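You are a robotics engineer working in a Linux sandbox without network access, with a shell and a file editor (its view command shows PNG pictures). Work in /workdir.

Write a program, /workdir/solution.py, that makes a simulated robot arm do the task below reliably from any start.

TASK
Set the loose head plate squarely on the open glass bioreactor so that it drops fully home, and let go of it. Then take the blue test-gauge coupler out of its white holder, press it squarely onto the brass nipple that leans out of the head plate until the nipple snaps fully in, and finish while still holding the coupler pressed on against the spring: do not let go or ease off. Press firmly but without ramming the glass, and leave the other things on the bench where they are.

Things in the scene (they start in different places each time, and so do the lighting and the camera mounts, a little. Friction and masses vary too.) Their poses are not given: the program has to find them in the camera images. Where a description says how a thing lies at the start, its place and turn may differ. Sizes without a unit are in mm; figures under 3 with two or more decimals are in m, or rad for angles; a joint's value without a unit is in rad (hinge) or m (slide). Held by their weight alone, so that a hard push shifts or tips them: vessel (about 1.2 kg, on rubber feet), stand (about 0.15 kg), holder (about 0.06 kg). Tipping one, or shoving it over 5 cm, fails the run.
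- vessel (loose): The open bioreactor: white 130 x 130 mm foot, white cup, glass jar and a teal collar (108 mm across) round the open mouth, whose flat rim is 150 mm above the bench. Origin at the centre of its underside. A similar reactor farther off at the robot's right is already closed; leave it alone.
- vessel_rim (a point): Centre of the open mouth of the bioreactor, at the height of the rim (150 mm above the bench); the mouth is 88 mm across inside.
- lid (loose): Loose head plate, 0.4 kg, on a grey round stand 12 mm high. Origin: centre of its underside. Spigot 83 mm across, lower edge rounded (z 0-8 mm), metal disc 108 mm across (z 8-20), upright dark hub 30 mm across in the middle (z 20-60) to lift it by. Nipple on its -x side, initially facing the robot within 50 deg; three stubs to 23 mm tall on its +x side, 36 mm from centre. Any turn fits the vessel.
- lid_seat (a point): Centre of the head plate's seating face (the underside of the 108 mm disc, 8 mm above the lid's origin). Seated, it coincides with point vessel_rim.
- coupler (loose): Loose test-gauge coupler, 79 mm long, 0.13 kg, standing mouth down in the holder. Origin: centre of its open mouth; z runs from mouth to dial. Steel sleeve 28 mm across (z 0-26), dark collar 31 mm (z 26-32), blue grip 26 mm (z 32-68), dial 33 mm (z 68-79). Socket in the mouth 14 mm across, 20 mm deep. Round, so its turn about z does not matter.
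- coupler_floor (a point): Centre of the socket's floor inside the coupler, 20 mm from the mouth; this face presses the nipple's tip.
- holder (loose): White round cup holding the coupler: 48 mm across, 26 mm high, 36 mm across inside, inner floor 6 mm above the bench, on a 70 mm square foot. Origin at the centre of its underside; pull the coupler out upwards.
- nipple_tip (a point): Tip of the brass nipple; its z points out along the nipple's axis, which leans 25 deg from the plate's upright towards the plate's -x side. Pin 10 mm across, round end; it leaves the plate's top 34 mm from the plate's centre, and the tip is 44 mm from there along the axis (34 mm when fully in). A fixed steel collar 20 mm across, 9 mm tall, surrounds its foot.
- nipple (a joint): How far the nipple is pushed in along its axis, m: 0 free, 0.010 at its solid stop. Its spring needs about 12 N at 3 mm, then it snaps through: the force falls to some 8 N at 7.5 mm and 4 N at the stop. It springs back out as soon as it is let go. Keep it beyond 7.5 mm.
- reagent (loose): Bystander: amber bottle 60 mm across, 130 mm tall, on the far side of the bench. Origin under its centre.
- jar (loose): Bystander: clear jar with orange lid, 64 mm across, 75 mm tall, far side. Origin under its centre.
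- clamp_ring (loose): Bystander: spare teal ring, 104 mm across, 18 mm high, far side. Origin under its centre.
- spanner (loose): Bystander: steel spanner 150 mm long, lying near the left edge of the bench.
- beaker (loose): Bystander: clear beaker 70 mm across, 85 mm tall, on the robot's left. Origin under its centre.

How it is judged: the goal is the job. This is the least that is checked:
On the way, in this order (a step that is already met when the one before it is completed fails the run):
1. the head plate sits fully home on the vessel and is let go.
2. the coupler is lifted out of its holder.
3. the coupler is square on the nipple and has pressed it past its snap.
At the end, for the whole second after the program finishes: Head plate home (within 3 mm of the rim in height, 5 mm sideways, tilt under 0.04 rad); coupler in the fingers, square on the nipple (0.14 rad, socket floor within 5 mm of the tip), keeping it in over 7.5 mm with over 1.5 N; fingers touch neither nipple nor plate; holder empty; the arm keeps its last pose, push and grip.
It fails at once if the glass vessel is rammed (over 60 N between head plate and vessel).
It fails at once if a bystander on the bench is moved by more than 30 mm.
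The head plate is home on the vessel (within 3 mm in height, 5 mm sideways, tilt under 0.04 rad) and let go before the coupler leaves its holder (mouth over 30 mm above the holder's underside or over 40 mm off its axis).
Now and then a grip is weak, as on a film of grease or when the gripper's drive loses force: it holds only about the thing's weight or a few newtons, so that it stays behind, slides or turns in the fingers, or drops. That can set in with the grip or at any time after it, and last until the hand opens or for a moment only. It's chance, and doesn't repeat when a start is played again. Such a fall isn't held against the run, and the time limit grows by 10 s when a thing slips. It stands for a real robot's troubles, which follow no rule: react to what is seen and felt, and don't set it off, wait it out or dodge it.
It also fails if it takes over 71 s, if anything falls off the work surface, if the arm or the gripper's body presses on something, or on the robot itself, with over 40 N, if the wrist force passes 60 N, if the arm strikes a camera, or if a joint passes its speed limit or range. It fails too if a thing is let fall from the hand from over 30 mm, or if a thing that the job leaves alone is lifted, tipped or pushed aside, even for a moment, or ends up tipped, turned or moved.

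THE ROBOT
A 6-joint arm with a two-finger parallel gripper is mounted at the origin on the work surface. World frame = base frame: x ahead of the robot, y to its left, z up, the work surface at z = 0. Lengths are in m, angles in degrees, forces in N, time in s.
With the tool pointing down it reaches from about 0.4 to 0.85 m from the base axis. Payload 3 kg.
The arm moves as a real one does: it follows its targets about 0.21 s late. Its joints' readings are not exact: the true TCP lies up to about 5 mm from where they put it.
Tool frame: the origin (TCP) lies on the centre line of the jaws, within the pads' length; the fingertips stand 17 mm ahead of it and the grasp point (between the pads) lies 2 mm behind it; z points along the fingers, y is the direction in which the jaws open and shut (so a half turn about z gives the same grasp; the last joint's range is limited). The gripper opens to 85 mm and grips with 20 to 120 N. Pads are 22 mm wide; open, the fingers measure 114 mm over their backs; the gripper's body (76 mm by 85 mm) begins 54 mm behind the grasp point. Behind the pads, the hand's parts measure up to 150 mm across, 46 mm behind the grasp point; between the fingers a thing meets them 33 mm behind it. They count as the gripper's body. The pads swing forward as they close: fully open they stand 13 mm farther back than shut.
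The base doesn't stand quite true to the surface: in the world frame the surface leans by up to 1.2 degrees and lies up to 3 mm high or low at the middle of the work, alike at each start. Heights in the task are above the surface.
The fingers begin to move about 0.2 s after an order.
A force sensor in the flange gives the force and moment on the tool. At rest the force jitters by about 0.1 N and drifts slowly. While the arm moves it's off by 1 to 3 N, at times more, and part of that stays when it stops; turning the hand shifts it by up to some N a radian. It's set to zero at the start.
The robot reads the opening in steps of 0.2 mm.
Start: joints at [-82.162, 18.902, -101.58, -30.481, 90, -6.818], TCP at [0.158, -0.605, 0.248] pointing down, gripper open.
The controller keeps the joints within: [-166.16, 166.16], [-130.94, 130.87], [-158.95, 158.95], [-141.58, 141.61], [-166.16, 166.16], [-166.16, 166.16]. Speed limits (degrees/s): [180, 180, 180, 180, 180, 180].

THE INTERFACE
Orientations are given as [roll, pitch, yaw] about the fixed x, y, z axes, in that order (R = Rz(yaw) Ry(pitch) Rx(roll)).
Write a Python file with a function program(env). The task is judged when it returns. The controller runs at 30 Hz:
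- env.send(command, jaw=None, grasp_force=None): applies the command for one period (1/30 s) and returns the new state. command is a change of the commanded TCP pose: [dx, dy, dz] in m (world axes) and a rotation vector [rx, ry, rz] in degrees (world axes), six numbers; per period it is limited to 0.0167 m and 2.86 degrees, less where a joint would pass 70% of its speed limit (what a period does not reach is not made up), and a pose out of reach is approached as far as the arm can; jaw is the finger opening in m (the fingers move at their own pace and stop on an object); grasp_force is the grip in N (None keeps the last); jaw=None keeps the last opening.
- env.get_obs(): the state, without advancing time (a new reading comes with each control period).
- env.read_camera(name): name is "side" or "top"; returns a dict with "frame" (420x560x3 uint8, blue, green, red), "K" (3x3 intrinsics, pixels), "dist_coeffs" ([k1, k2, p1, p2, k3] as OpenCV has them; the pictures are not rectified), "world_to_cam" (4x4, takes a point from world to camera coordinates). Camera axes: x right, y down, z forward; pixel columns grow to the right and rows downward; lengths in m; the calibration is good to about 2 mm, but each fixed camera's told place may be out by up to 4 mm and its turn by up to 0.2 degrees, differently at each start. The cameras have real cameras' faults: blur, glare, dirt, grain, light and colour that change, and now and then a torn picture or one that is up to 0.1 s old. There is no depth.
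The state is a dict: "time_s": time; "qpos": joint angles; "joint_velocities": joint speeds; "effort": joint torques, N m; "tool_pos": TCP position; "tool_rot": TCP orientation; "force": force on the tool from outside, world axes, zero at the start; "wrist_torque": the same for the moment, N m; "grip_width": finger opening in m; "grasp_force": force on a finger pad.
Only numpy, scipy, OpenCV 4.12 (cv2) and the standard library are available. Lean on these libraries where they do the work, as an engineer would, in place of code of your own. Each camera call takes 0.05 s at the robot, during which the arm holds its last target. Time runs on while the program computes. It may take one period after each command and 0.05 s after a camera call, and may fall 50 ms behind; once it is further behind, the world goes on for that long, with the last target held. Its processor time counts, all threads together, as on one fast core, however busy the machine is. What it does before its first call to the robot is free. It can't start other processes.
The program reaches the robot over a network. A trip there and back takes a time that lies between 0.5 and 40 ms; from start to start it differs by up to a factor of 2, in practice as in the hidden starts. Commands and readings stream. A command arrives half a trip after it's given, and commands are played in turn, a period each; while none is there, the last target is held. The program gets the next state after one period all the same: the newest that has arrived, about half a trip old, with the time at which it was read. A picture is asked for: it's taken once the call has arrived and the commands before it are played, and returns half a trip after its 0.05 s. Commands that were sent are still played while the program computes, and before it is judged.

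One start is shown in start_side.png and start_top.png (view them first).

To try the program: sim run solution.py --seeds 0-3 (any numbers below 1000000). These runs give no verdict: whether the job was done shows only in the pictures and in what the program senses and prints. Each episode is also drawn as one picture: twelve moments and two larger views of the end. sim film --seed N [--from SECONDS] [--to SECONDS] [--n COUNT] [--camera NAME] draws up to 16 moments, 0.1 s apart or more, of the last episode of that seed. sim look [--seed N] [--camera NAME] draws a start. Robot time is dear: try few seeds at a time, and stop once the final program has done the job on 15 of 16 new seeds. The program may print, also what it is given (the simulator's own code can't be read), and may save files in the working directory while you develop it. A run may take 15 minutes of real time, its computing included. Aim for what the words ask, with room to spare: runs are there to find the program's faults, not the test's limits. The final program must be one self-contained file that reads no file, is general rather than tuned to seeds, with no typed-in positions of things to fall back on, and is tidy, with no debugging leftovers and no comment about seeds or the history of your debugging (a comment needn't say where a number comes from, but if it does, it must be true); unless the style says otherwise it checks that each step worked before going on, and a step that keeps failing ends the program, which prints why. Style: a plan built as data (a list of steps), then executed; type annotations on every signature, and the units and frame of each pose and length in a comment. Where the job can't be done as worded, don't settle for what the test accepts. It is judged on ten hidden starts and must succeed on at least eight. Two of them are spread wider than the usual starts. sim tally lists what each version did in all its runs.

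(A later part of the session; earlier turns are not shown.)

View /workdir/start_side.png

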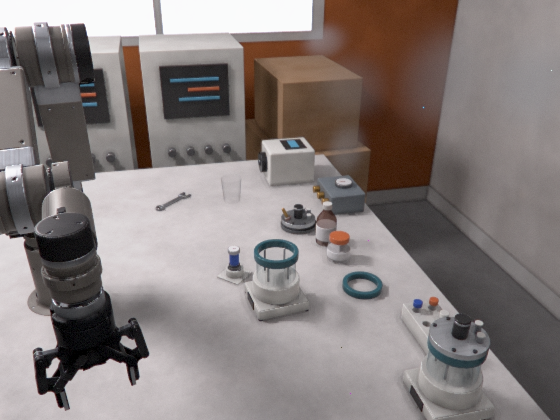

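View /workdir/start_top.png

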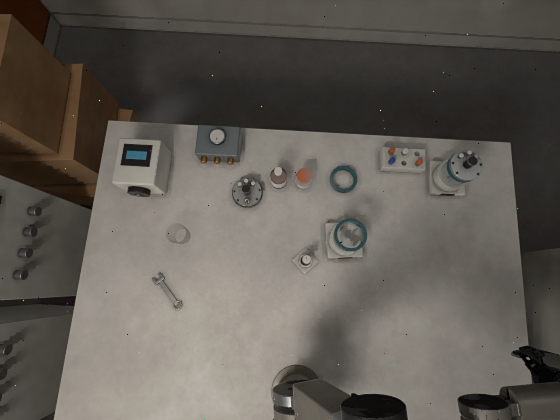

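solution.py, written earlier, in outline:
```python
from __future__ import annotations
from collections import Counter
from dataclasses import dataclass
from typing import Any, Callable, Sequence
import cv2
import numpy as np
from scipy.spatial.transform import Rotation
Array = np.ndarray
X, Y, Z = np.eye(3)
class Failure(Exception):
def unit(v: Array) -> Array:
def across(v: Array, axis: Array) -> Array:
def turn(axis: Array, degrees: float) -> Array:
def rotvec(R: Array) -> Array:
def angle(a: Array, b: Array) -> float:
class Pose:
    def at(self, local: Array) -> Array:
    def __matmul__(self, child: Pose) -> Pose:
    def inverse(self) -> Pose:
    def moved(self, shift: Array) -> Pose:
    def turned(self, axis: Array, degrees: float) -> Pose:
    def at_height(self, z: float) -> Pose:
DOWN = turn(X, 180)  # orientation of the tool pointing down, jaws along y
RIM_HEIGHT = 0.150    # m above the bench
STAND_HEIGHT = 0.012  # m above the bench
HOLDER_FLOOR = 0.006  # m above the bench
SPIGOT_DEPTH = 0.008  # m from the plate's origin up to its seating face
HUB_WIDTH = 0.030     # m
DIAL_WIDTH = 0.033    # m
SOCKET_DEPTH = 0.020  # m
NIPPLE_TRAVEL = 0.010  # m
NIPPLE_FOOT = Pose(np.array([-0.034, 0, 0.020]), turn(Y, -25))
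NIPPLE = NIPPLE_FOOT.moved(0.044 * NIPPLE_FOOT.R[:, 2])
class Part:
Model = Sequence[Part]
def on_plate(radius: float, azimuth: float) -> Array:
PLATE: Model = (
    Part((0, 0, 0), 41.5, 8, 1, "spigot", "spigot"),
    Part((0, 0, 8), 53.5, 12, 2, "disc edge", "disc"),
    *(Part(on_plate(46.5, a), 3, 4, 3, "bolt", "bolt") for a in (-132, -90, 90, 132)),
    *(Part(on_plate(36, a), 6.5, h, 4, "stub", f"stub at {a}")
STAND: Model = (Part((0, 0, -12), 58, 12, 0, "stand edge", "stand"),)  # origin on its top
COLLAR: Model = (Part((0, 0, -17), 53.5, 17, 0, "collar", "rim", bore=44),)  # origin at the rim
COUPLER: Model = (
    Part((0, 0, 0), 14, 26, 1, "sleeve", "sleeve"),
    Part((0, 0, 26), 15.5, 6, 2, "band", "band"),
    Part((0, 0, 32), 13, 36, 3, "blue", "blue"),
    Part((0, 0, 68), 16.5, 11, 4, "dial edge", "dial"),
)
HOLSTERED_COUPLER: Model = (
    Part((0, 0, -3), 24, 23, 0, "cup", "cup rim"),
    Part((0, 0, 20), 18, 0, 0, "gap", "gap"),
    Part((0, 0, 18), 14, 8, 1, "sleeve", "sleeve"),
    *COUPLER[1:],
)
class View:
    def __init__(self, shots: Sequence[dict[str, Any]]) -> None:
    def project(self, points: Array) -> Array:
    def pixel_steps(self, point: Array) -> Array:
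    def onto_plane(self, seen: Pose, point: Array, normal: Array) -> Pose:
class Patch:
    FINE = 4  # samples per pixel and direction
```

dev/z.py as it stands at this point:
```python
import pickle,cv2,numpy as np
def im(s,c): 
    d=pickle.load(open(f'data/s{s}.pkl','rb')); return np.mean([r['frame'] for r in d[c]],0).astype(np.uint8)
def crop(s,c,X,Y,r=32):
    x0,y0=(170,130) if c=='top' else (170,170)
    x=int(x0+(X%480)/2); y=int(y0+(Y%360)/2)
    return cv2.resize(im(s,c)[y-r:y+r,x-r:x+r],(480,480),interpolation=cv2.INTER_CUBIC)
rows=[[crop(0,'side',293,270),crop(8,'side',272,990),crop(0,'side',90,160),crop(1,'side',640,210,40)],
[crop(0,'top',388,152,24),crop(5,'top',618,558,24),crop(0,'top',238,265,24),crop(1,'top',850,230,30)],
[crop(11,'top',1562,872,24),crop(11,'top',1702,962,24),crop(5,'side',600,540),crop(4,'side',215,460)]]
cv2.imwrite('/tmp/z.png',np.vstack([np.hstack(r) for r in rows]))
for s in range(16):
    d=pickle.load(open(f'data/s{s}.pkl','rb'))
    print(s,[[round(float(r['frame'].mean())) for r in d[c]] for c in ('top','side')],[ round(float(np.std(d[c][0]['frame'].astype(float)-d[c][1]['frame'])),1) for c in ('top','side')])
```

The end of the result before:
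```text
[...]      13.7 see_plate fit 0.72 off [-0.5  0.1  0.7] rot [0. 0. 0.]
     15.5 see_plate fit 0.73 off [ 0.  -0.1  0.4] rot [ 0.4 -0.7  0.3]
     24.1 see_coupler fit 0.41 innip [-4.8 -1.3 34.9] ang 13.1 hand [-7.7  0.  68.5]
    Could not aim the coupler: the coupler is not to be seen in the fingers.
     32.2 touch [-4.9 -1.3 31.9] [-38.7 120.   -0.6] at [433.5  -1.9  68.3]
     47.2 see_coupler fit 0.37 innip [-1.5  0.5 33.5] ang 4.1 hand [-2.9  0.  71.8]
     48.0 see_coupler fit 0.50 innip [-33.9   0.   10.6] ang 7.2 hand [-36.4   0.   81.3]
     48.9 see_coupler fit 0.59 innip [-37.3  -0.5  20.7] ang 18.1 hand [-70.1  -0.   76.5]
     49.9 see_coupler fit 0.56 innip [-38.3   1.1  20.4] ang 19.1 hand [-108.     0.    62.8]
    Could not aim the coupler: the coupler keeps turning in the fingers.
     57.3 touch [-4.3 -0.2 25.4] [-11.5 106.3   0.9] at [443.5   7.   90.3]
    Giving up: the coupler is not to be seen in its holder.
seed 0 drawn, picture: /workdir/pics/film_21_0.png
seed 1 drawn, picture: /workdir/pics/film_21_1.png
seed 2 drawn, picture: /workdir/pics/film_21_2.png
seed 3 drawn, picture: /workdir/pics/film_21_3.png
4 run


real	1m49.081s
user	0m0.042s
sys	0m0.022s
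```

```bash
cd /workdir; wc -l solution.py; ls -la data/r*; cat > dev/fits.py <<'E'
import pickle,sys,cv2,numpy as np
T=[]
for f in sys.argv[1:]:
    log,shots,F=pickle.load(open(f'data/r{f}.pkl','rb'))
    for t,im,c,w,h,px,us,sh in F:
        n=max(w,h); k=320/n
        cr=cv2.getRectSubPix(np.clip(im,0,255).astype(np.uint8),(int(n),int(n)),(c+(n-1)/2).tolist()); cr=cv2.resize(cr,(320,320),interpolation=cv2.INTER_CUBIC)
        for p in px: cv2.polylines(cr,[cv2.convexHull(((p.reshape(-1,2)-c+.5)*k).astype(np.int32))],True,(0,255,0),1)
        for q in cv2.findContours((us[...,0]==0).astype(np.uint8),0,1)[0]: cv2.polylines(cr,[((q+.5)*k).astype(np.int32)],True,(0,0,255),1)
        cv2.putText(cr,'%s %.1f %.2f'%(f,t,sh),(2,14),0,.5,(0,255,255)); T.append(cr)
T=T[:36]; T+=[T[0]*0]*(-len(T)%6)
cv2.imwrite('/tmp/z.png',np.vstack([np.hstack(T[i:i+6]) for i in range(0,len(T),6)]))
E
python3 dev/fits.py 0 2 3
```

View /tmp/z.png

View /workdir/pics/film_21_1.png

```text
995 solution.py
-rw-r--r-- 1 agent agent 53675990 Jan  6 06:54 data/r0.pkl
-rw-r--r-- 1 agent agent 43942442 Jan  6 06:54 data/r2.pkl
-rw-r--r-- 1 agent agent 58514616 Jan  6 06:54 data/r3.pkl
-rw-r--r-- 1 agent agent 67108864 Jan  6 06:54 data/run_92520.pkl
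```

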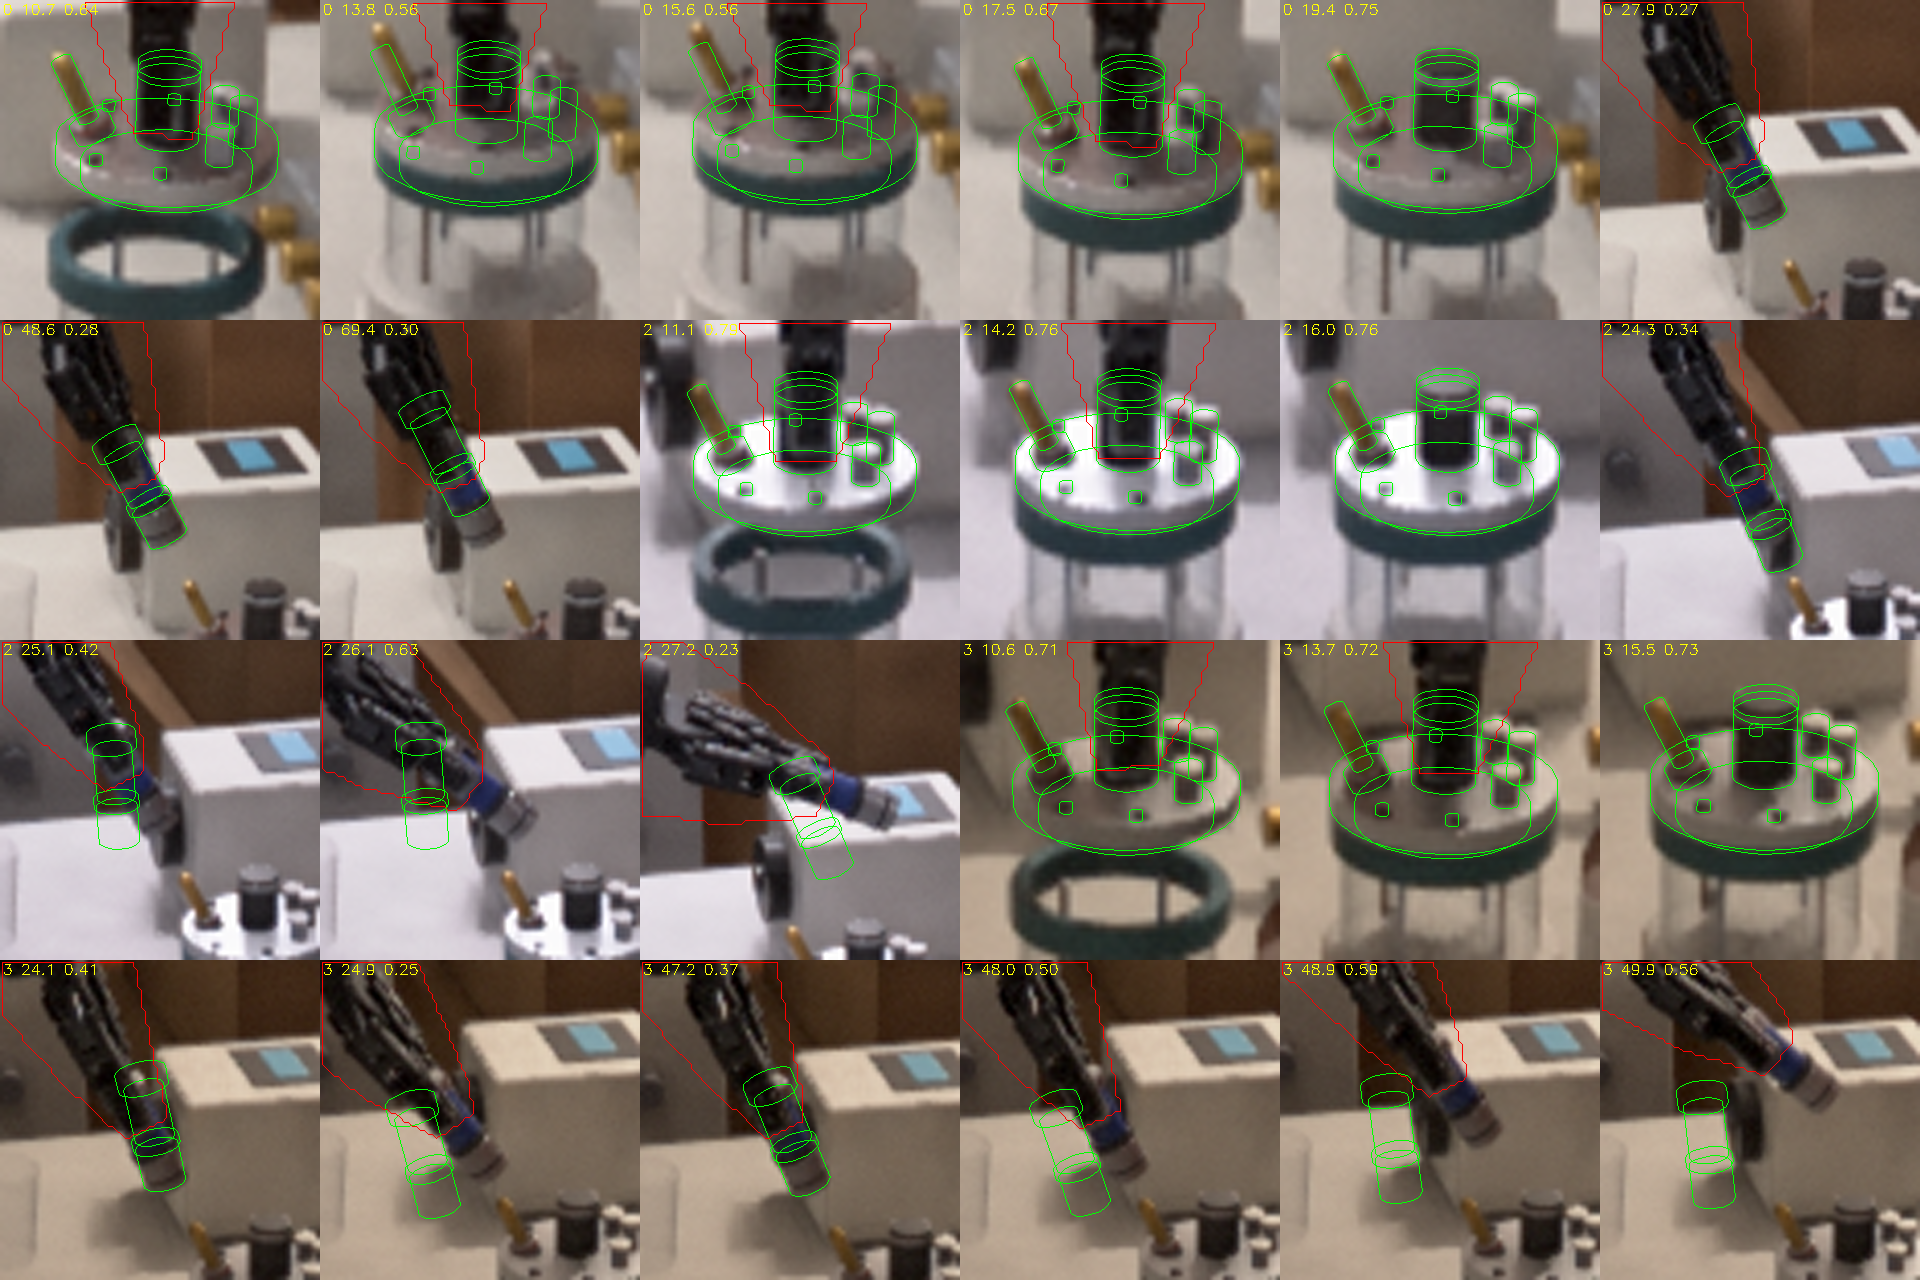

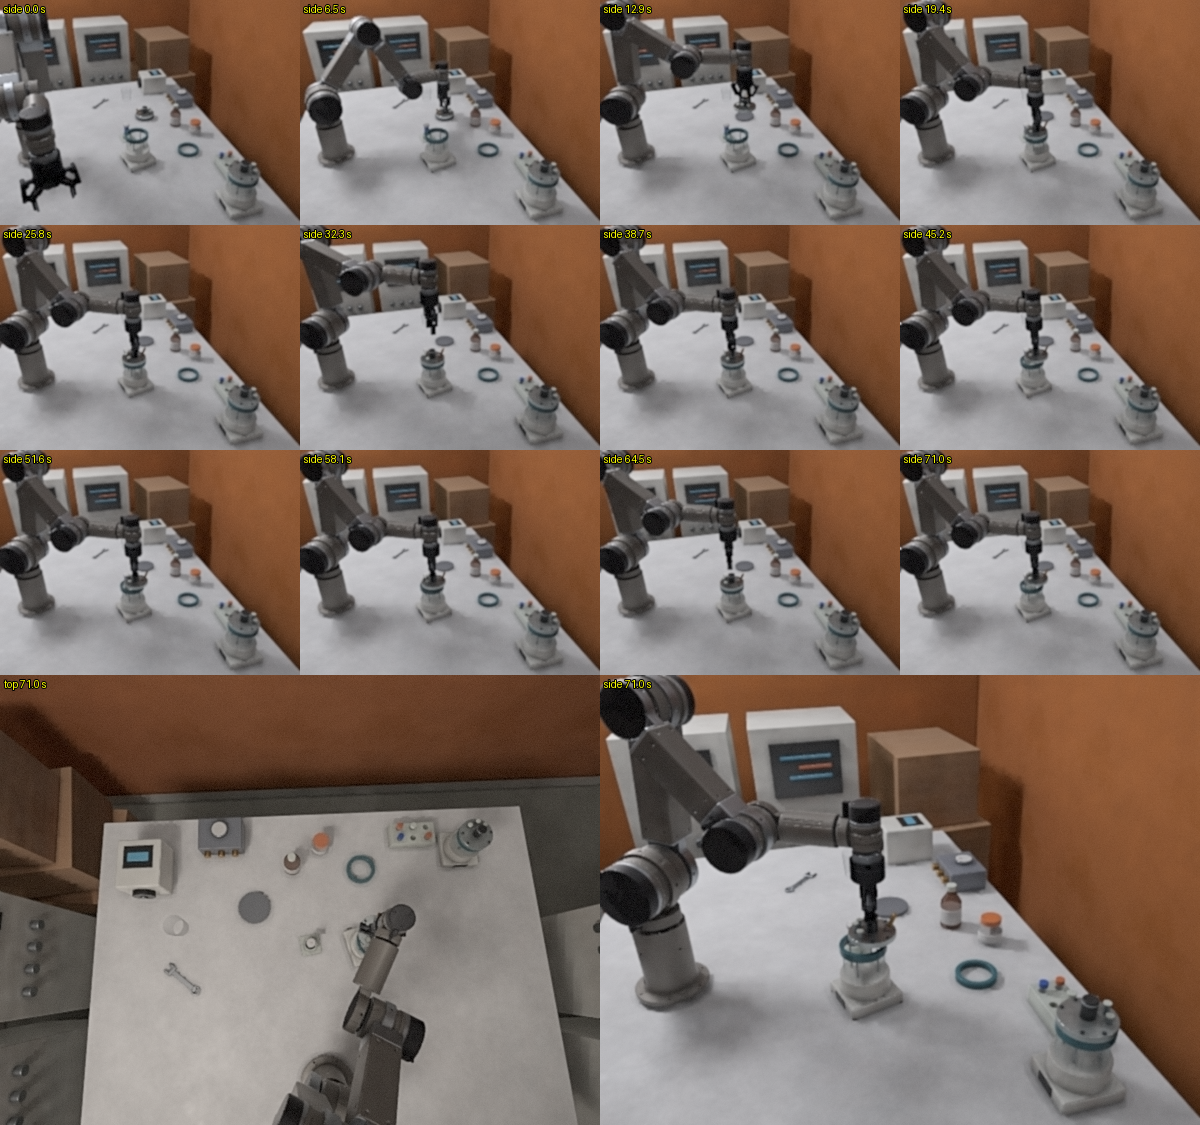

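```bash
cd /workdir; python3 - <<'E'
import pickle,numpy as np
u=pickle._Unpickler(open('data/run_92520.pkl','rb'))
try: u.load()
except Exception as e: pass
st=(u.metastack[0] if u.metastack else u.stack)
print([ (type(x),len(x)) for x in st]); pickle.dump((st[0],st[1],[]),open('data/r1.pkl','wb'))
E
rm data/run_*; mkdir -p old; cp data/r?.pkl old/
cat > dev/t7.py <<'E'
import sys; sys.path.insert(0,'.')
from solution import *
import pickle
np.set_printoptions(precision=1,suppress=True,linewidth=200)
log,shots,_=pickle.load(open('data/r1.pkl','rb'))
V=[(shots[i][0],shots[i][1],View([s[2] for s in shots[i:i+3]])) for i in range(0,len(shots),3)]
rim,rs=find_rim(Cues(V[0][2]),Cues(V[1][2])); print(rs.p*1e3)
T=[]
for n,o,v in V[1:7]:
    c=np.round(v.project(rs.p)); cr=cv2.resize(cv2.getRectSubPix(v.image,(81,81),c.tolist()).clip(0,255).astype(np.uint8),(648,648),interpolation=cv2.INTER_CUBIC)
    P=Patch(v,COLLAR,rs)
    for r in v.project(rs.at(P.circles))[0]: cv2.polylines(cr,[((r-c+40.5)*8).astype(np.int32)],True,(0,255,0))
    T.append(cr)
cv2.imwrite('/tmp/z.png',np.vstack([np.hstack(T[:3]),np.hstack(T[3:])]))
E
python3 dev/t7.py
```

View /tmp/z.png

```text
[(<class 'list'>, 1937), (<class 'list'>, 63), (<class 'list'>, 0)]
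[ 466.3 -172.   140. ]
```

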